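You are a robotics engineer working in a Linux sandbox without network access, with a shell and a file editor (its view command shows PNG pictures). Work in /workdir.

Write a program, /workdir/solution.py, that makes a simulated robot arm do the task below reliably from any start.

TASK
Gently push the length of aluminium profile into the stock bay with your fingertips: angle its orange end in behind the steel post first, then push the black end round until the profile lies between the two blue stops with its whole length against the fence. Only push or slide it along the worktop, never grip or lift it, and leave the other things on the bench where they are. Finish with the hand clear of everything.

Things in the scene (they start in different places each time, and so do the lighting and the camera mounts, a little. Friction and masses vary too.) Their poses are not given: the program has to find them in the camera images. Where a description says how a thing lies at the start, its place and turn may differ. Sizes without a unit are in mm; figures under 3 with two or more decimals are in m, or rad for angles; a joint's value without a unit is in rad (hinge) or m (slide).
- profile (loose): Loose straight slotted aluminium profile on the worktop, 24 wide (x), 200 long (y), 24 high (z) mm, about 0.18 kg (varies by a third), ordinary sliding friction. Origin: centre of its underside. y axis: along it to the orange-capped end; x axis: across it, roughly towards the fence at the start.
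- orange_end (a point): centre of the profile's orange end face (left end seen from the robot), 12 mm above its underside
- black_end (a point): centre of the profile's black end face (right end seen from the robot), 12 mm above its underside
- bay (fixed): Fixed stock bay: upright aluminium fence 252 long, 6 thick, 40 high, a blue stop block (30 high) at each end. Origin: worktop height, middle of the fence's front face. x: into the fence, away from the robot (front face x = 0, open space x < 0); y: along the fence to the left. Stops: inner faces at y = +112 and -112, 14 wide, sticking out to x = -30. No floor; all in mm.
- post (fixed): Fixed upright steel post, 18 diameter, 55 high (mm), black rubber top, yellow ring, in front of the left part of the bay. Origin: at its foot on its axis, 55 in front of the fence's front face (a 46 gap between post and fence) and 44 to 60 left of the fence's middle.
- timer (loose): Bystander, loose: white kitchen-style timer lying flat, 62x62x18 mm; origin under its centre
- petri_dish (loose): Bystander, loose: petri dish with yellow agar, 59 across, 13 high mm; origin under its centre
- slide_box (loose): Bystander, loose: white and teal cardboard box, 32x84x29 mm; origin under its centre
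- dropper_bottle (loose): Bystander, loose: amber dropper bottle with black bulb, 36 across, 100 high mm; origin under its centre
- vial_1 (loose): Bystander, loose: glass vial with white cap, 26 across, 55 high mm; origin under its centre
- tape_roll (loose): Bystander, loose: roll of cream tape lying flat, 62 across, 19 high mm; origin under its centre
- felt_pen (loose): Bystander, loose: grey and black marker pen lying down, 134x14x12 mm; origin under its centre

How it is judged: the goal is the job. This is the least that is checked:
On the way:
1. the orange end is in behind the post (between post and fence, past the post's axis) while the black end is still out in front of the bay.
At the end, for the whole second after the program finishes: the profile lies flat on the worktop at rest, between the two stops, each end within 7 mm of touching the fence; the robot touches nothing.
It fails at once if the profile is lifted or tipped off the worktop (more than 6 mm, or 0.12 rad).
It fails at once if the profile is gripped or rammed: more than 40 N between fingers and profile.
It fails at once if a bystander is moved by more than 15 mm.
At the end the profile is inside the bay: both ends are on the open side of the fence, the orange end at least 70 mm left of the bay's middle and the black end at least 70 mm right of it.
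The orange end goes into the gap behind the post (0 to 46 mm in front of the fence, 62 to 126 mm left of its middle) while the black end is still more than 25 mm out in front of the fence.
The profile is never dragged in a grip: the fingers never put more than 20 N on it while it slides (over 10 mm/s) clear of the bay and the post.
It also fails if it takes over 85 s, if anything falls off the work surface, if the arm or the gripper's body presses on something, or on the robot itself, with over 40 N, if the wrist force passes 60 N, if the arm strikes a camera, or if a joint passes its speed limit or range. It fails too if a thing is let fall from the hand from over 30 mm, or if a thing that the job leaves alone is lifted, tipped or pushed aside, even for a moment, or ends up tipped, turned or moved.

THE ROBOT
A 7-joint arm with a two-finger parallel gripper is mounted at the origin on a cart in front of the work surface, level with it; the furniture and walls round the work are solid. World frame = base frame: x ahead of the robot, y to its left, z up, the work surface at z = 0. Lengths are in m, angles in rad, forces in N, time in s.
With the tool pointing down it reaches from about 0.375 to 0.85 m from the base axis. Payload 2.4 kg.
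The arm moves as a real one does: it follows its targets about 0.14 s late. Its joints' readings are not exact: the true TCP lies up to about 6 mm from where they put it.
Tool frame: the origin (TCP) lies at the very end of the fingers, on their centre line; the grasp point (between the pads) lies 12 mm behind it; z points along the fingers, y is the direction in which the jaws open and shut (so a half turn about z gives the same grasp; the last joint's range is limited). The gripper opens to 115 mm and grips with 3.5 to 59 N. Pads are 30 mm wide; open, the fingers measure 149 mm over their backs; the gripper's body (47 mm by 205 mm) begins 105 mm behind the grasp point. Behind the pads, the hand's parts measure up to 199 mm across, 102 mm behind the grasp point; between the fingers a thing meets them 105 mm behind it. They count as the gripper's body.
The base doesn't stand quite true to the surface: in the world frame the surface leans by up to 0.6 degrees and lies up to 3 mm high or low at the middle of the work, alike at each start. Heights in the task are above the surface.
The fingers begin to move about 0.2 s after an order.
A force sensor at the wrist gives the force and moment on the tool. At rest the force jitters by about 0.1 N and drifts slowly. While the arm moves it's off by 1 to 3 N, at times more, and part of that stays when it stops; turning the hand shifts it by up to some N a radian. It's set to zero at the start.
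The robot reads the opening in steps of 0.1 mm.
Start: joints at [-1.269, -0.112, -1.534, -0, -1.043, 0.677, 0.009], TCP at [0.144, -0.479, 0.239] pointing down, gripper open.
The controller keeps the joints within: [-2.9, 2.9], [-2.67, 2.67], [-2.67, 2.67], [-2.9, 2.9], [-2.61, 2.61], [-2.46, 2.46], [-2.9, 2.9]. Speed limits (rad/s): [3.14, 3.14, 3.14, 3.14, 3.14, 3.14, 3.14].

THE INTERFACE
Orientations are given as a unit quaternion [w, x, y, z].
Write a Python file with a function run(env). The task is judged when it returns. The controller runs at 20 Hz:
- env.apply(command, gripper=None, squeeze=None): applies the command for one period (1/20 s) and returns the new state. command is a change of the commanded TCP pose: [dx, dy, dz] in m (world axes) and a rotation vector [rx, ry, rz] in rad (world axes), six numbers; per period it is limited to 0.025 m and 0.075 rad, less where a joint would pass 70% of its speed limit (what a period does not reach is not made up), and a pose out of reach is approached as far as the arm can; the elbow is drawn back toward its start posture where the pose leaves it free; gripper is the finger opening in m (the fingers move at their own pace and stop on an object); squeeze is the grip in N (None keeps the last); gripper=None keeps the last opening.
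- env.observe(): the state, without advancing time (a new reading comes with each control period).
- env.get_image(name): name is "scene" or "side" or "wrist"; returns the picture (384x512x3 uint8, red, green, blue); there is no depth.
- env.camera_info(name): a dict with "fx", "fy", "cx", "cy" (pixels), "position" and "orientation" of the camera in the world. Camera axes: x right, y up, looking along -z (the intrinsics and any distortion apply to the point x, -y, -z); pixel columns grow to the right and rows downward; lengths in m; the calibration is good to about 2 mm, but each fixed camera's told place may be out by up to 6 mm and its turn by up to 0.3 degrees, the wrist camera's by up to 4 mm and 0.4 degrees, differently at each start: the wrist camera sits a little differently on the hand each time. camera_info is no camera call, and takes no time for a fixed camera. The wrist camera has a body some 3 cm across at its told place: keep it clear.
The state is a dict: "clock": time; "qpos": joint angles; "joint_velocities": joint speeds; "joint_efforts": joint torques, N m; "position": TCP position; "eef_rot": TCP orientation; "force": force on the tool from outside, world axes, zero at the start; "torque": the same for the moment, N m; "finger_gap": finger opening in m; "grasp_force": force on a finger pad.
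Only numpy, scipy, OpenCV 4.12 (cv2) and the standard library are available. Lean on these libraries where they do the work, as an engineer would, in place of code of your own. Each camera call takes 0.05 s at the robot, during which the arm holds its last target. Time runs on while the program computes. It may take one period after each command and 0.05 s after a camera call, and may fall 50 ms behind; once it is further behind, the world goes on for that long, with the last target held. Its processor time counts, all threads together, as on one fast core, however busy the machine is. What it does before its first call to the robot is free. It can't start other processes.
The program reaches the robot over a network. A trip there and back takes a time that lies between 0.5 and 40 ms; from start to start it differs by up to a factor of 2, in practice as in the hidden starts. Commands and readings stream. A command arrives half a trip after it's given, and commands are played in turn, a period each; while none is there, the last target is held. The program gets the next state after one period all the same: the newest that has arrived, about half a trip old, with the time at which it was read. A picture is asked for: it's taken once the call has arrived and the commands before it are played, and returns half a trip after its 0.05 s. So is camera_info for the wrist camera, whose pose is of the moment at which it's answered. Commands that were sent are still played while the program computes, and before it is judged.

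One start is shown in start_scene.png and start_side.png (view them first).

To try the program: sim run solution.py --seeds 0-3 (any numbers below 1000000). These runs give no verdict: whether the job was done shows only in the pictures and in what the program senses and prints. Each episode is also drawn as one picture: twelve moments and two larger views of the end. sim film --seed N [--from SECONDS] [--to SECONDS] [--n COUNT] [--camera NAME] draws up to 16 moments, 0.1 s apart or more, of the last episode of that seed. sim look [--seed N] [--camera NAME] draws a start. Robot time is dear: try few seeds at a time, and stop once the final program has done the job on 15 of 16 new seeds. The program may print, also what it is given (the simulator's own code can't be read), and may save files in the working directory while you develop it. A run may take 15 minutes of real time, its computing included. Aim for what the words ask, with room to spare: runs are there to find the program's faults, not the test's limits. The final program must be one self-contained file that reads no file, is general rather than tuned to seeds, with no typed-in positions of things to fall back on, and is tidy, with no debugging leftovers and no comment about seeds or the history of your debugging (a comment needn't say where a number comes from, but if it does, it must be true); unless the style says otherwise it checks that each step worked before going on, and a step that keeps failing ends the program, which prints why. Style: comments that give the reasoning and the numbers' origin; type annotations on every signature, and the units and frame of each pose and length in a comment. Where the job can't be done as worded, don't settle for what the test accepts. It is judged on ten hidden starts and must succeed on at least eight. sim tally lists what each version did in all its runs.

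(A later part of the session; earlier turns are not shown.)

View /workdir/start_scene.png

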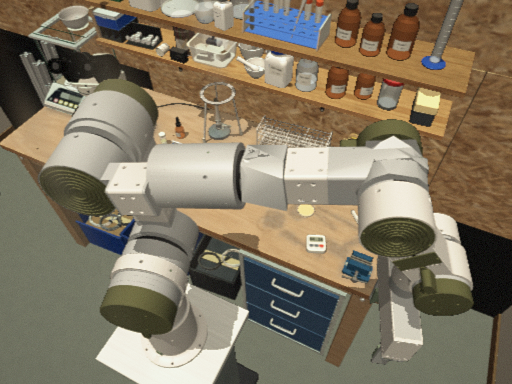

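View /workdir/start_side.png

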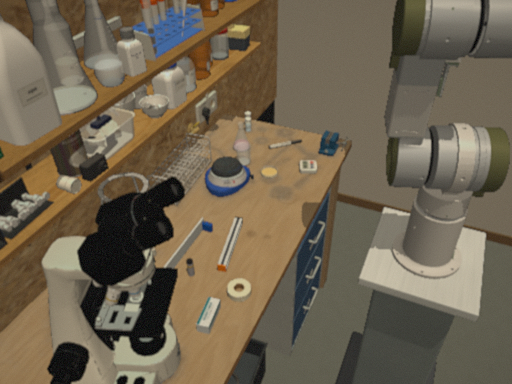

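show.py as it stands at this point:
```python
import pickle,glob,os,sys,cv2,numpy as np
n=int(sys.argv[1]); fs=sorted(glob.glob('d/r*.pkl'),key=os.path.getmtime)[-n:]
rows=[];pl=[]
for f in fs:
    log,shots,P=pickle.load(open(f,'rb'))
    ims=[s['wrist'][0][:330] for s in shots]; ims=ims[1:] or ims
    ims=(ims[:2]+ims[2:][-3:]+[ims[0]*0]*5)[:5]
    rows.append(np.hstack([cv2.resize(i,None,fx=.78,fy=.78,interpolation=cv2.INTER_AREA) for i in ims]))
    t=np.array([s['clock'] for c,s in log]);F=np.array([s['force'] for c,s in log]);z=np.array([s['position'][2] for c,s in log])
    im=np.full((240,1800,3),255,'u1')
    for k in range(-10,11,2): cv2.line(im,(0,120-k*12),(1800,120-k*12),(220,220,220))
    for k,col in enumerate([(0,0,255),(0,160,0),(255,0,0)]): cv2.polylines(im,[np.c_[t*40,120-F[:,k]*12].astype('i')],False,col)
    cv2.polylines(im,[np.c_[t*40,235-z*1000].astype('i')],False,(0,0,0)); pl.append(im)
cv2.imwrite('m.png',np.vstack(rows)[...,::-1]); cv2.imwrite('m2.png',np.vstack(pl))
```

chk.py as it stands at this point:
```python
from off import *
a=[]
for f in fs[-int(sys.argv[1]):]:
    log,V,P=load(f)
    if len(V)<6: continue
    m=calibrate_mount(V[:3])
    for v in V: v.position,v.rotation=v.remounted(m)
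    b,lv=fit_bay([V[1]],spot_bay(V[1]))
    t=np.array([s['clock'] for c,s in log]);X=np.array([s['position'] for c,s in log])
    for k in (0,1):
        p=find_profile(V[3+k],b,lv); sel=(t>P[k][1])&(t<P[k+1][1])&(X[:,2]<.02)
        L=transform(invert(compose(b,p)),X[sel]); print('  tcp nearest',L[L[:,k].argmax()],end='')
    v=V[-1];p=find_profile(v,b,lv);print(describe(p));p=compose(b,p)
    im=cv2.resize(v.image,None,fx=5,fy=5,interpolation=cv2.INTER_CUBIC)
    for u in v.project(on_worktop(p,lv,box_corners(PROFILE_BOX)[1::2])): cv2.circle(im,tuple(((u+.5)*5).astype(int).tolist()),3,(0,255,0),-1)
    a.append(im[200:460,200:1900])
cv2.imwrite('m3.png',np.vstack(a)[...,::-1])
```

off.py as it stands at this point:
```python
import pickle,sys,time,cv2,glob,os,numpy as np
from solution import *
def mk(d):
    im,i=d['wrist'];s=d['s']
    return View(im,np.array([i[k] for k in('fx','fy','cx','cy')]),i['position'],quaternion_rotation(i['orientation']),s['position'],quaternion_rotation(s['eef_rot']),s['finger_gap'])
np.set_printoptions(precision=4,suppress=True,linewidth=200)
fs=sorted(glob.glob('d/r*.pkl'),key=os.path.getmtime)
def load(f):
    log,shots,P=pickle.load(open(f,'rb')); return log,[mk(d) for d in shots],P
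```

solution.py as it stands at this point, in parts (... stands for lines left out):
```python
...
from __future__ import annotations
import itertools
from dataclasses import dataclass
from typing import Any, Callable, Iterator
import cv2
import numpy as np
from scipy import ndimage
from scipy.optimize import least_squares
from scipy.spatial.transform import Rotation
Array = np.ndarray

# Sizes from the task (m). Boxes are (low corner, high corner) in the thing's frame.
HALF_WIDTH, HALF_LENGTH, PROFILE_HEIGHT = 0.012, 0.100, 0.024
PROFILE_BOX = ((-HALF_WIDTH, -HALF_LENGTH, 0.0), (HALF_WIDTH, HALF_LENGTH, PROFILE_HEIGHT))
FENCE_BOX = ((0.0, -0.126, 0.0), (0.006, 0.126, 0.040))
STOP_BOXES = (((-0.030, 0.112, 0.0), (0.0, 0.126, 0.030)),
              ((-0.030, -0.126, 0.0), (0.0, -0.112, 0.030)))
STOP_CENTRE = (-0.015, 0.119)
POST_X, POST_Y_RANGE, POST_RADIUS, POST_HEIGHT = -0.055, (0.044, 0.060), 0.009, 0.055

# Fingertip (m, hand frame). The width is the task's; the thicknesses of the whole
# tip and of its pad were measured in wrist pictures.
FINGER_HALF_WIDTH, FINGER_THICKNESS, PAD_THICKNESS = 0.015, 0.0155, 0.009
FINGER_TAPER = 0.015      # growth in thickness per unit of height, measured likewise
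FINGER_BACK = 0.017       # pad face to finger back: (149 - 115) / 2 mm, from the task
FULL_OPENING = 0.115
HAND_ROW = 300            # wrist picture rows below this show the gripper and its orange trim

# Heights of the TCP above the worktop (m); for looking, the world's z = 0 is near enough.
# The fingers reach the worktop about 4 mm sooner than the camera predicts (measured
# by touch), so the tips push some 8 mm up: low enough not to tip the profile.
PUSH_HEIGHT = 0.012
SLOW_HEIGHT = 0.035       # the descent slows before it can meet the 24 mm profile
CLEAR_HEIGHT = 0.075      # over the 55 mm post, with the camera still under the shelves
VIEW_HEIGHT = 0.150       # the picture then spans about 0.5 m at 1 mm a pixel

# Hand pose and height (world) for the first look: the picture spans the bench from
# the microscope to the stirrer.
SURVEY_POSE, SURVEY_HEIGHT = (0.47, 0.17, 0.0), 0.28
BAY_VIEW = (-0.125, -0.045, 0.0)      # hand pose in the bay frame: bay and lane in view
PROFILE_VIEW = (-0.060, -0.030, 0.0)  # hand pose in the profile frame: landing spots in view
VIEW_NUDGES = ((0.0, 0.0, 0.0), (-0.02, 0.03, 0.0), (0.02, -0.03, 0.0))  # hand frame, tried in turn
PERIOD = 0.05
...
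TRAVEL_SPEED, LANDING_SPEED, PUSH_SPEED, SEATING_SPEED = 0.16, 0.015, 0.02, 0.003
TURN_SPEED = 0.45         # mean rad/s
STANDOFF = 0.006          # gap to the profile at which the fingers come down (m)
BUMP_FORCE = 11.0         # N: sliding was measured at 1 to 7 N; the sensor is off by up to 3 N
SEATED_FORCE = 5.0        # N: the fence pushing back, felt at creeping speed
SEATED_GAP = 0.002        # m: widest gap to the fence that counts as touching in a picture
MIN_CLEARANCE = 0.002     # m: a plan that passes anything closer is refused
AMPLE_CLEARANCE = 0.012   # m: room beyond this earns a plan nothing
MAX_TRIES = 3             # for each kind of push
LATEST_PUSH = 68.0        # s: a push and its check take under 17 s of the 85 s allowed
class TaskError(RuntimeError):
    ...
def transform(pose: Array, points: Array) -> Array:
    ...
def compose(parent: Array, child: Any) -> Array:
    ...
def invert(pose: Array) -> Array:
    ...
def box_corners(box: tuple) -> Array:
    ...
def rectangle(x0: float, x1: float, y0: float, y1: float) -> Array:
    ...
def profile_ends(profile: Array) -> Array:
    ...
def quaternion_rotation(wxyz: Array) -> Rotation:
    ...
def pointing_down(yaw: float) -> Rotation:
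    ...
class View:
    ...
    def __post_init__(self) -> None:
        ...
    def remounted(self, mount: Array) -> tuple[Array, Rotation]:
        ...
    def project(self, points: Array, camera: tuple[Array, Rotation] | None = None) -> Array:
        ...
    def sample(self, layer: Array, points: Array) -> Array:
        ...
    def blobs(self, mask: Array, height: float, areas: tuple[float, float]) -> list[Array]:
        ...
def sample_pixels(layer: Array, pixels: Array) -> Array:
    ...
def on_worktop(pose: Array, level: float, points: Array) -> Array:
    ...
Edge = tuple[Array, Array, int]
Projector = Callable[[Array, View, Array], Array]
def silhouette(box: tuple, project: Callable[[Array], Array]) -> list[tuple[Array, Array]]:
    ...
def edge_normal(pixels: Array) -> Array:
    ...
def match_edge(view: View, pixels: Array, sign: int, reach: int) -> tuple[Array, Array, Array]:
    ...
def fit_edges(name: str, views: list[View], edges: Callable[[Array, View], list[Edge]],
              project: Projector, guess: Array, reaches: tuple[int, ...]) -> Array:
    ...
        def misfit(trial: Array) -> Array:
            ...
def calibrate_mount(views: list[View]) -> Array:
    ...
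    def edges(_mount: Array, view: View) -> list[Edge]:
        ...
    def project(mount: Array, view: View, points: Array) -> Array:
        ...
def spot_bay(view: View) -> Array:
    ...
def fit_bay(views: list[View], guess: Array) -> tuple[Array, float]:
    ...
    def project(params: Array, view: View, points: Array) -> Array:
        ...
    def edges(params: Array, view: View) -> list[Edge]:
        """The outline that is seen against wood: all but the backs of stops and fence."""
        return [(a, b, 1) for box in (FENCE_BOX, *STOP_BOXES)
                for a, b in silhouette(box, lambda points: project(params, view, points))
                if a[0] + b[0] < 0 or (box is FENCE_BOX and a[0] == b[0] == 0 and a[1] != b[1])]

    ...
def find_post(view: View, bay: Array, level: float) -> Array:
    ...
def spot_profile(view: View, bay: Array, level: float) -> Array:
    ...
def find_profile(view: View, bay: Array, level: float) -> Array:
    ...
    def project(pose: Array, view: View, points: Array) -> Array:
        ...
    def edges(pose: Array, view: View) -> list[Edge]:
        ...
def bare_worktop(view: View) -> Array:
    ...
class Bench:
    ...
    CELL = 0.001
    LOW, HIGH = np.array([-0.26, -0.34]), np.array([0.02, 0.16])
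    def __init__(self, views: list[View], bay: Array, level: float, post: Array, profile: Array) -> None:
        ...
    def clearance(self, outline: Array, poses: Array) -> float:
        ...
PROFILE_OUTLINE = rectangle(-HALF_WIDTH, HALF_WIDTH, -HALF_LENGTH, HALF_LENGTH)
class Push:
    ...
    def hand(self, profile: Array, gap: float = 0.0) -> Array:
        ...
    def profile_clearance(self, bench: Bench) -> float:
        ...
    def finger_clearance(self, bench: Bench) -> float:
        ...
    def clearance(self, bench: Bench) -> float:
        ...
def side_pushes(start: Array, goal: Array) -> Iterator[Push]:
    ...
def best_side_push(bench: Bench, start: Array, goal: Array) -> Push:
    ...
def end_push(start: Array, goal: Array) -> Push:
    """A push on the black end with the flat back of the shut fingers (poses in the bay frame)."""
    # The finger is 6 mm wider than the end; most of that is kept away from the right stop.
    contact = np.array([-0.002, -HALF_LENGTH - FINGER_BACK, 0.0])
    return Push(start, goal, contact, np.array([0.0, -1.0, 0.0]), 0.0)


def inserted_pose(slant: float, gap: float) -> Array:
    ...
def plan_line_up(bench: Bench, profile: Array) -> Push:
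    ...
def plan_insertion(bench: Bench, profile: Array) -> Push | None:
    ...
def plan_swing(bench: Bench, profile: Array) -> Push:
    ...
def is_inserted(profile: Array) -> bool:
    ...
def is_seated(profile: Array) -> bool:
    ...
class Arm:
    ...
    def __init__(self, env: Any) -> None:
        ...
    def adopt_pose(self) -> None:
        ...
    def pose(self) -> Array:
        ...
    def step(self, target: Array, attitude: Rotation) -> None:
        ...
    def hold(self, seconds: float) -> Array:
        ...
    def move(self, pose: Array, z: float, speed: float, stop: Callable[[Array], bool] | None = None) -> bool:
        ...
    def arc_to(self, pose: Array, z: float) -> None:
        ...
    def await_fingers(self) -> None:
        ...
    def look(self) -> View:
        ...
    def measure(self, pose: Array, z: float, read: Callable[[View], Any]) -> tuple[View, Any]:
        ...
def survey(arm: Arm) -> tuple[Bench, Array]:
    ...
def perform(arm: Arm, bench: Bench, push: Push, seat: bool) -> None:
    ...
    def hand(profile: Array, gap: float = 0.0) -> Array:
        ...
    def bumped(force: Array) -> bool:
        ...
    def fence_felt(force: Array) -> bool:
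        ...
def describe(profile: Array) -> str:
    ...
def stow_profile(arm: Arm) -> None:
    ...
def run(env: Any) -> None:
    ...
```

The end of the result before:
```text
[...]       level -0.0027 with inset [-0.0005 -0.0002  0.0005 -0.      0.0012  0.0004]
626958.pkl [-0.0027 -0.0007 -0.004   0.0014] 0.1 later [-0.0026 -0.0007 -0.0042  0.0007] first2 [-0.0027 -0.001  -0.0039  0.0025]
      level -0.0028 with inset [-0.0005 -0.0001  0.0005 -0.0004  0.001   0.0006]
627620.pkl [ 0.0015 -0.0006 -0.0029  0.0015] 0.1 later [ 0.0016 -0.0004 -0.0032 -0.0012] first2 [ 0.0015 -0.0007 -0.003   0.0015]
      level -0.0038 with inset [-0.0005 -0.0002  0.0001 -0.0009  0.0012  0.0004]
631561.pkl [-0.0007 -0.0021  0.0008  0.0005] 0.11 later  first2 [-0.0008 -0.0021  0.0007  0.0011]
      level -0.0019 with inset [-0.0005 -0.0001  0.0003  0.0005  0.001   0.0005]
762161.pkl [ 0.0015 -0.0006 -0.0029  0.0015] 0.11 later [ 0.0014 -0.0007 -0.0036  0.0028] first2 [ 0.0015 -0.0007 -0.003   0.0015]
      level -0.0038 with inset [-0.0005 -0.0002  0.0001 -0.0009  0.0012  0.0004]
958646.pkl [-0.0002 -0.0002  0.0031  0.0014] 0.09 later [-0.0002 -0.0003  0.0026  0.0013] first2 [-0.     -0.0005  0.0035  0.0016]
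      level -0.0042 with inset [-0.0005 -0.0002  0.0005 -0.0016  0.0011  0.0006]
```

```bash
cd /workdir; python3 - <<'E'
s=open('solution.py').read()
def rep(a,b):
    global s
    assert s.count(a)==1,a
    s=s.replace(a,b)
rep('''STOP_CENTRE =''','''# In wrist pictures the rounded stops measure 1.1 mm less on each side and 0.5 mm less in front.
SEEN_STOP_BOXES = tuple((np.add(low, (0.0005, 0.0011, 0.0)), np.subtract(high, (0.0, 0.0011, 0.0)))
                        for low, high in STOP_BOXES)
STOP_CENTRE =''')
rep("return [(a, b, 1) for box in (FENCE_BOX, *STOP_BOXES)","return [(a, b, 1) for box in (FENCE_BOX, *SEEN_STOP_BOXES)")
rep('''# The fingers reach the worktop about 4 mm sooner than the camera predicts (measured
# by touch), so the tips push some 8 mm up: low enough not to tip the profile.
PUSH_HEIGHT = 0.012
''','''PUSH_HEIGHT = 0.010       # below the profile's mid height, so that a push does not tip it
''')
open('solution.py','w').write(s)
E
cat solution.py rec.py > dev.py; echo "TOUCH=1" >> dev.py; sim run dev.py --seeds 1002,43 | grep -v drawn; python3 show.py 2; python3 chk.py 2
```

View /workdir/m3.png

View /workdir/m2.png

```text
seed 1002: ran (46.48 s, 0.3 s of it while the program computed)
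  peaks (forces smoothed over 0.04 s; joint_speed as a share of its limit): {'wrist_N': 7.38, 'joint_speed': 0.23}
  printed:
    start: orange end at (-97.5, -0.8), black end at (-109.8, -200.4) mm in the bay frame
       t=7.5 room 11.2/50.2 open 0.096 goal orange end at (-35.1, -8.2), black end at (-69.8, -205.1) mm in the bay frame
    line up: orange end at (-35.8, -8.7), black end at (-71.1, -205.6) mm in the bay frame
       t=16.6 room 7.9/11.2 open 0.000 goal orange end at (-16.8, 101.1), black end at (-52.0, -95.8) mm in the bay frame
    insert: orange end at (-17.0, 99.5), black end at (-52.5, -97.3) mm in the bay frame
       t=29.4 room 9.3/16.6 open 0.066 goal orange end at (-14.0, 97.6), black end at (-17.5, -102.4) mm in the bay frame
    swing: orange end at (-12.1, 97.1), black end at (-11.9, -102.9) mm in the bay frame
    done: the profile lies against the fence between the stops
    bay [ 0.5712  0.2341 -0.0297] level -0.0017 post [-0.055   0.0515] mount [-0.0002 -0.0002  0.0031  0.0014] t 39.375
    touch z - level 0.002484972773242009
seed 43: ran (46.54 s, 0.21 s of it while the program computed)
  peaks (forces smoothed over 0.04 s; joint_speed as a share of its limit): {'wrist_N': 7.0, 'joint_speed': 0.24}
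  printed:
    start: orange end at (-130.2, 0.9), black end at (-98.7, -196.6) mm in the bay frame
       t=7.7 room 11.0/44.8 open 0.096 goal orange end at (-33.6, 0.1), black end at (-68.4, -196.9) mm in the bay frame
    line up: orange end at (-33.3, -0.8), black end at (-67.2, -197.9) mm in the bay frame
       t=17.4 room 7.0/10.2 open 0.000 goal orange end at (-16.8, 101.0), black end at (-50.7, -96.1) mm in the bay frame
    insert: orange end at (-17.9, 100.3), black end at (-51.3, -96.9) mm in the bay frame
       t=29.6 room 8.1/16.2 open 0.041 goal orange end at (-14.0, 98.5), black end at (-17.5, -101.5) mm in the bay frame
    swing: orange end at (-12.5, 96.8), black end at (-11.9, -103.2) mm in the bay frame
    done: the profile lies against the fence between the stops
    bay [0.5779 0.1467 0.0832] level -0.0 post [-0.055  0.046] mount [ 0.0027  0.0003 -0.0006 -0.0038] t 38.9333
    touch z - level 0.00022483010525349152
2 run
  tcp nearest [-0.0261  0.0009  0.0084]  tcp nearest [-0.002  -0.1151  0.0083]orange end at (-12.1, 97.1), black end at (-11.9, -102.9) mm in the bay frame
  tcp nearest [-0.0278  0.0015  0.01  ]  tcp nearest [-0.0017 -0.1157  0.01  ]orange end at (-12.5, 96.8), black end at (-11.9, -103.2) mm in the bay frame
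```

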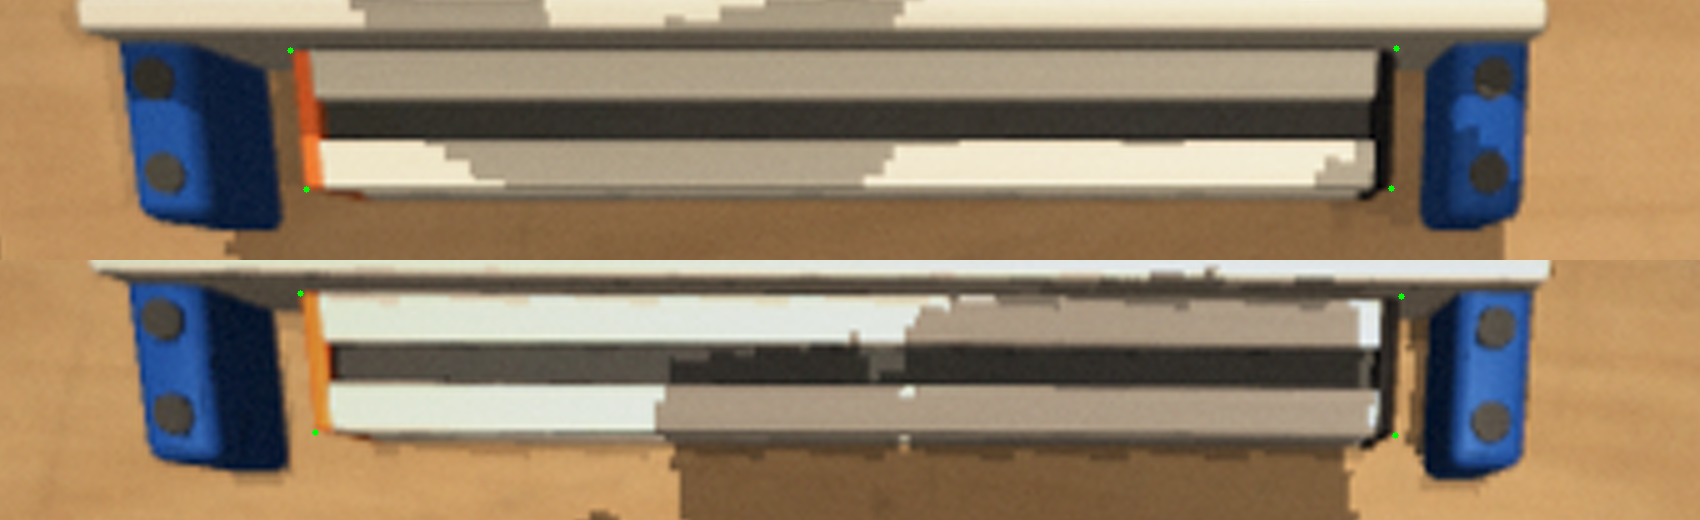

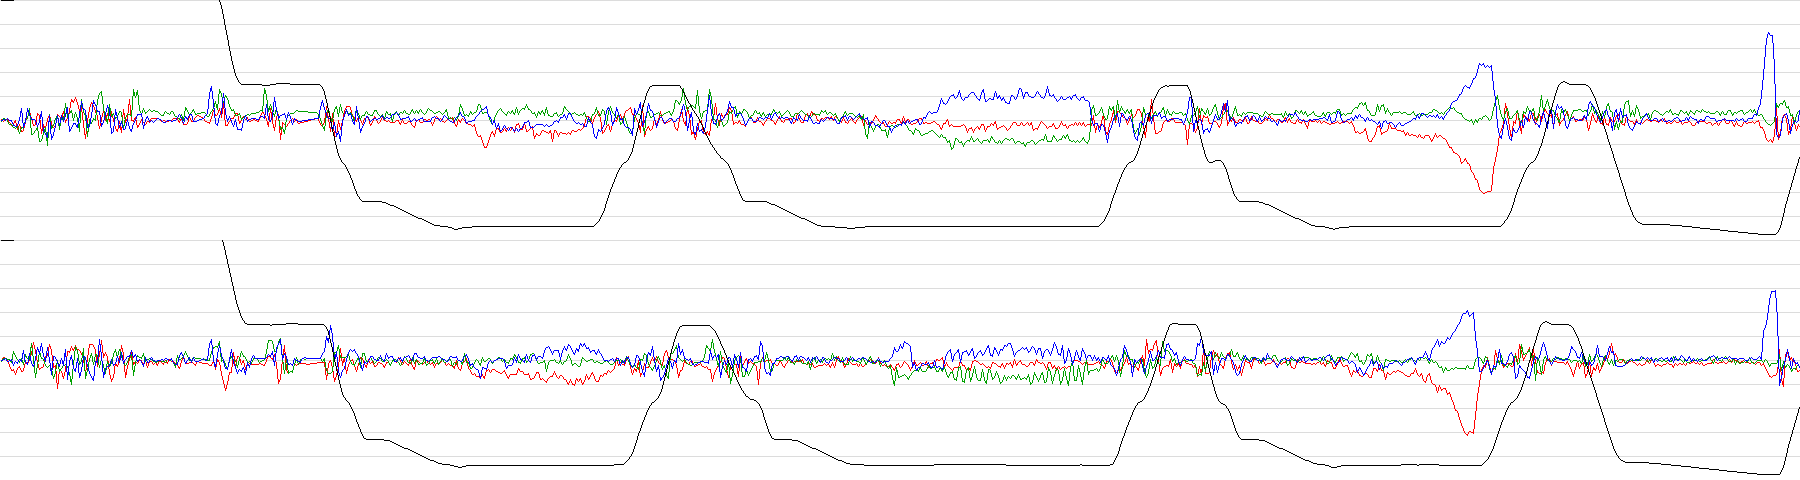

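```bash
cd /workdir; sed -i 's/-HALF_LENGTH - FINGER_BACK, 0.0/-HALF_LENGTH - FINGER_THICKNESS, 0.0/' solution.py; sed -n '/^# ---.* pictures/,/^class Arm/p' solution.py | grep -n "#" ; python3 -m pyflakes solution.py 2>/dev/null; sim run solution.py --seeds 2000-2007 | tee f1.txt | grep -v "drawn\|printed"
```

```text
1:# ---------------------------------------------------------------- pictures
7:    intrinsics: Array         # fx, fy, cx, cy (pixels)
16:        # Colour ratios are nearly the same in light and in the arm's hard shadows.
17:        # Warmth is counted from the wood's, as wood fills most of the upper half:
18:        # blue is far below zero, metal somewhat below, orange far above.
64:# A model edge: its two ends (m, the thing's frame), wound clockwise in the picture,
65:# and +1 or -1 as the warmth rises or falls from the thing to its background.
94:        # Only the fall from orange to wood is wanted, not the larger one from wood to a blue stop.
96:    steps = values[:, 8:] - values[:, :-8]      # rise over two pixels
97:    # Metal is about 0.16 cooler than wood; the wood's grain varies by about 0.02.
118:                # The ends are left out, as the real corners are rounded.
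155:    # A thing behind a fingertip could mislead a local search, so first try every shift that
156:    # the task allows (4 mm, and 0.4 degrees at 0.2 m) against both fingers in all views.
201:    # The task allows 3 mm for the surface, 0.6 degrees of lean and 6 mm for the arm.
235:            # Metal beside the bar (the fence) flattens the peak; the edge fit settles it.
270:    # Black things take the light's colour, but are darker than wood in shadow (0.4 of lit wood).
272:    # The cuts are about two pixels too wide on each side.
276:# ---------------------------------------------------------------- the bench
292:        # A cell is empty at some height if any view sees wood, or a known thing, through it.
304:        empty |= (cells[..., 0] > 0) & (np.abs(cells[..., 1]) < 0.135)    # the fence's own foot
305:        # Specks under 4 mm are noise: the thinnest bystander is 14 mm wide.
313:        # Bystanders must not be brushed and their outlines are rough: 3 mm more for them.
326:# ---------------------------------------------------------------- planning
336:    contact: Array            # hand pose in the profile frame while they touch
337:    backwards: Array          # unit step away from the contact, as a hand-frame pose
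338:    opening: float            # finger gap (m)
362:        # `left` and `right` are the fingers' outer edges (m, along the profile).
374:    # The finger is 6 mm wider than the end; most of that is kept away from the right stop.
393:        # Travel square to the profile, or skewed by less than the fingers' friction angle.
400:        # Nearness to the fence costs a little, as does skew (1 mm of room for 8 degrees).
415:        # A 24 mm wide contact 100 mm behind the centre can steer by 7 degrees; use half.
426:    # One degree of slant is kept, so that the finger near the middle is the one that presses
427:    # the profile home. From there it closes both ends; the outer finger would close only its own.
438:    # At y = 88 mm the black end would just touch the stop; 4 mm are added.
448:# ---------------------------------------------------------------- the arm
seed 2000: ran (8.25 s)
  peaks (forces smoothed over 0.04 s; joint_speed as a share of its limit): {'wrist_N': 1.67, 'joint_speed': 0.23}
    gave up: the bay's blue stops are not in the picture (from 3 viewpoints)
seed 2001: ran (41.21 s, 0.26 s of it while the program computed)
  peaks (forces smoothed over 0.04 s; joint_speed as a share of its limit): {'wrist_N': 7.4, 'joint_speed': 0.23}
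    start: orange end at (-117.6, 6.4), black end at (-121.4, -193.6) mm in the bay frame
    line up: orange end at (-34.2, -2.6), black end at (-68.7, -199.6) mm in the bay frame
    insert: orange end at (-16.3, 101.8), black end at (-50.4, -95.2) mm in the bay frame
    swing: orange end at (-11.8, 99.2), black end at (-11.8, -100.8) mm in the bay frame
    done: the profile lies against the fence between the stops
seed 2002: ran (40.88 s, 0.28 s of it while the program computed)
  peaks (forces smoothed over 0.04 s; joint_speed as a share of its limit): {'wrist_N': 7.53, 'joint_speed': 0.23}
    start: orange end at (-84.1, -3.8), black end at (-120.8, -200.4) mm in the bay frame
    line up: orange end at (-36.5, -12.8), black end at (-71.1, -209.8) mm in the bay frame
    insert: orange end at (-17.7, 101.2), black end at (-52.1, -95.8) mm in the bay frame
    swing: orange end at (-11.9, 99.3), black end at (-11.9, -100.7) mm in the bay frame
    done: the profile lies against the fence between the stops
seed 2003: ran (40.99 s, 0.34 s of it while the program computed)
  peaks (forces smoothed over 0.04 s; joint_speed as a share of its limit): {'wrist_N': 7.26, 'joint_speed': 0.23}
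    start: orange end at (-103.5, 9.1), black end at (-133.1, -188.7) mm in the bay frame
    line up: orange end at (-34.3, -3.2), black end at (-68.6, -200.2) mm in the bay frame
    insert: orange end at (-16.9, 101.7), black end at (-51.0, -95.3) mm in the bay frame
    swing: orange end at (-11.9, 98.8), black end at (-11.8, -101.2) mm in the bay frame
    done: the profile lies against the fence between the stops
seed 2004: ran (40.92 s, 0.3 s of it while the program computed)
  peaks (forces smoothed over 0.04 s; joint_speed as a share of its limit): {'wrist_N': 7.08, 'joint_speed': 0.23}
    start: orange end at (-128.4, 1.3), black end at (-112.0, -198.0) mm in the bay frame
    line up: orange end at (-34.2, -4.8), black end at (-69.1, -201.7) mm in the bay frame
    insert: orange end at (-14.0, 101.5), black end at (-49.0, -95.4) mm in the bay frame
    swing: orange end at (-12.2, 98.7), black end at (-11.9, -101.3) mm in the bay frame
    done: the profile lies against the fence between the stops
seed 2005: ran (41.8 s, 0.39 s of it while the program computed)
  peaks (forces smoothed over 0.04 s; joint_speed as a share of its limit): {'wrist_N': 8.09, 'joint_speed': 0.23}
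    start: orange end at (-123.6, -2.0), black end at (-126.6, -202.0) mm in the bay frame
    line up: orange end at (-35.2, -11.8), black end at (-69.4, -208.8) mm in the bay frame
    insert: orange end at (-16.9, 101.6), black end at (-50.7, -95.5) mm in the bay frame
    swing: orange end at (-13.7, 98.5), black end at (-11.1, -101.5) mm in the bay frame
    done: the profile lies against the fence between the stops
seed 2006: ran (39.36 s, 0.23 s of it while the program computed)
  peaks (forces smoothed over 0.04 s; joint_speed as a share of its limit): {'wrist_N': 7.31, 'joint_speed': 0.23}
    start: orange end at (-83.5, 13.8), black end at (-119.1, -183.0) mm in the bay frame
    line up: orange end at (-33.1, 4.5), black end at (-67.9, -192.4) mm in the bay frame
    insert: orange end at (-16.6, 102.0), black end at (-51.5, -95.0) mm in the bay frame
    swing: orange end at (-12.1, 99.3), black end at (-11.9, -100.7) mm in the bay frame
    done: the profile lies against the fence between the stops
seed 2007: ran (41.09 s, 0.24 s of it while the program computed)
  peaks (forces smoothed over 0.04 s; joint_speed as a share of its limit): {'wrist_N': 7.45, 'joint_speed': 0.23}
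    start: orange end at (-96.1, -7.3), black end at (-120.8, -205.8) mm in the bay frame
    line up: orange end at (-36.2, -17.2), black end at (-70.9, -214.2) mm in the bay frame
    insert: orange end at (-16.0, 100.3), black end at (-50.8, -96.6) mm in the bay frame
    swing: orange end at (-11.7, 97.3), black end at (-12.3, -102.7) mm in the bay frame
    done: the profile lies against the fence between the stops
8 run
```

```bash
cd /workdir; cat solution.py rec.py > dev.py; echo "TOUCH=0" >> dev.py; sim run dev.py --seeds 2000,2005 | grep -v drawn; python3 chk.py 1
python3 - <<'E'
from off import *
a=[]
for f in fs[-2:]:
    log,V,P=load(f); print(len(V))
    for v in (V[0],V[-1]):
        a.append(np.hstack([v.image,np.dstack([np.clip(v.warmth*250+180,0,255).astype('u1')]*3),np.dstack([(v.warmth<-.45).astype('u1')*255]*3)]))
        blue = cv2.morphologyEx((v.warmth < -0.45).astype(np.uint8), cv2.MORPH_CLOSE, np.ones((3, 3)))
        print(v.blobs(blue,.022,(2e-4,16e-4)), cv2.connectedComponentsWithStats(blue)[2][1:,4])
cv2.imwrite('m.png',np.vstack(a)[...,::-1])
E
```

View /workdir/m.png

View /workdir/m3.png

```text
seed 2000: ran (8.25 s)
  peaks (forces smoothed over 0.04 s; joint_speed as a share of its limit): {'wrist_N': 1.67, 'joint_speed': 0.23}
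  printed:
    gave up: the bay's blue stops are not in the picture (from 3 viewpoints)
seed 2005: ran (59.42 s, 0.19 s of it while the program computed)
  peaks (forces smoothed over 0.04 s; joint_speed as a share of its limit): {'wrist_N': 8.26, 'joint_speed': 0.23}
  printed:
    start: orange end at (-123.6, -2.0), black end at (-126.6, -202.0) mm in the bay frame
       t=7.6 room 11.0/51.3 open 0.096 goal orange end at (-35.5, -10.4), black end at (-70.2, -207.3) mm in the bay frame
    line up: orange end at (-35.2, -11.8), black end at (-69.4, -208.9) mm in the bay frame
       t=17.7 room 8.1/10.4 open 0.000 goal orange end at (-16.8, 101.1), black end at (-51.0, -96.0) mm in the bay frame
    insert: orange end at (-16.9, 101.6), black end at (-50.7, -95.5) mm in the bay frame
       t=30.7 room 9.0/15.7 open 0.066 goal orange end at (-14.0, 99.8), black end at (-17.5, -100.2) mm in the bay frame
    swing: orange end at (-16.4, 98.5), black end at (-10.2, -101.4) mm in the bay frame
       t=40.3 room 11.0/13.1 open 0.076 goal orange end at (-14.0, 99.1), black end at (-17.5, -100.9) mm in the bay frame
    swing: orange end at (-16.7, 98.5), black end at (-10.5, -101.4) mm in the bay frame
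       t=49.2 room 11.0/13.1 open 0.076 goal orange end at (-14.0, 99.1), black end at (-17.5, -100.9) mm in the bay frame
    swing: orange end at (-13.7, 98.7), black end at (-11.2, -101.3) mm in the bay frame
    done: the profile lies against the fence between the stops
    bay [0.5917 0.2453 0.0974] level 0.0003 post [-0.055  0.052] mount [ 0.001   0.0023 -0.0015 -0.001 ] t 58.0
2 run
  tcp nearest [-0.0278  0.0016  0.0103]  tcp nearest [-0.0025 -0.1156  0.0102]orange end at (-13.7, 98.7), black end at (-11.2, -101.3) mm in the bay frame
3
[array([0.5827, 0.0417]), array([0.4334, 0.4369])] [2043  206  164]
[array([ 0.6169, -0.1343]), array([0.5821, 0.0425]), array([0.4334, 0.4374])] [1370  697  185    1  165]
8
[array([0.5893, 0.1238]), array([0.5667, 0.3568]), array([0.4752, 0.4406])] [2084  250  374  204]
[array([0.567 , 0.3563]), array([0.5894, 0.1248]), array([0.4856, 0.4237])] [2579  862  607  226]
```

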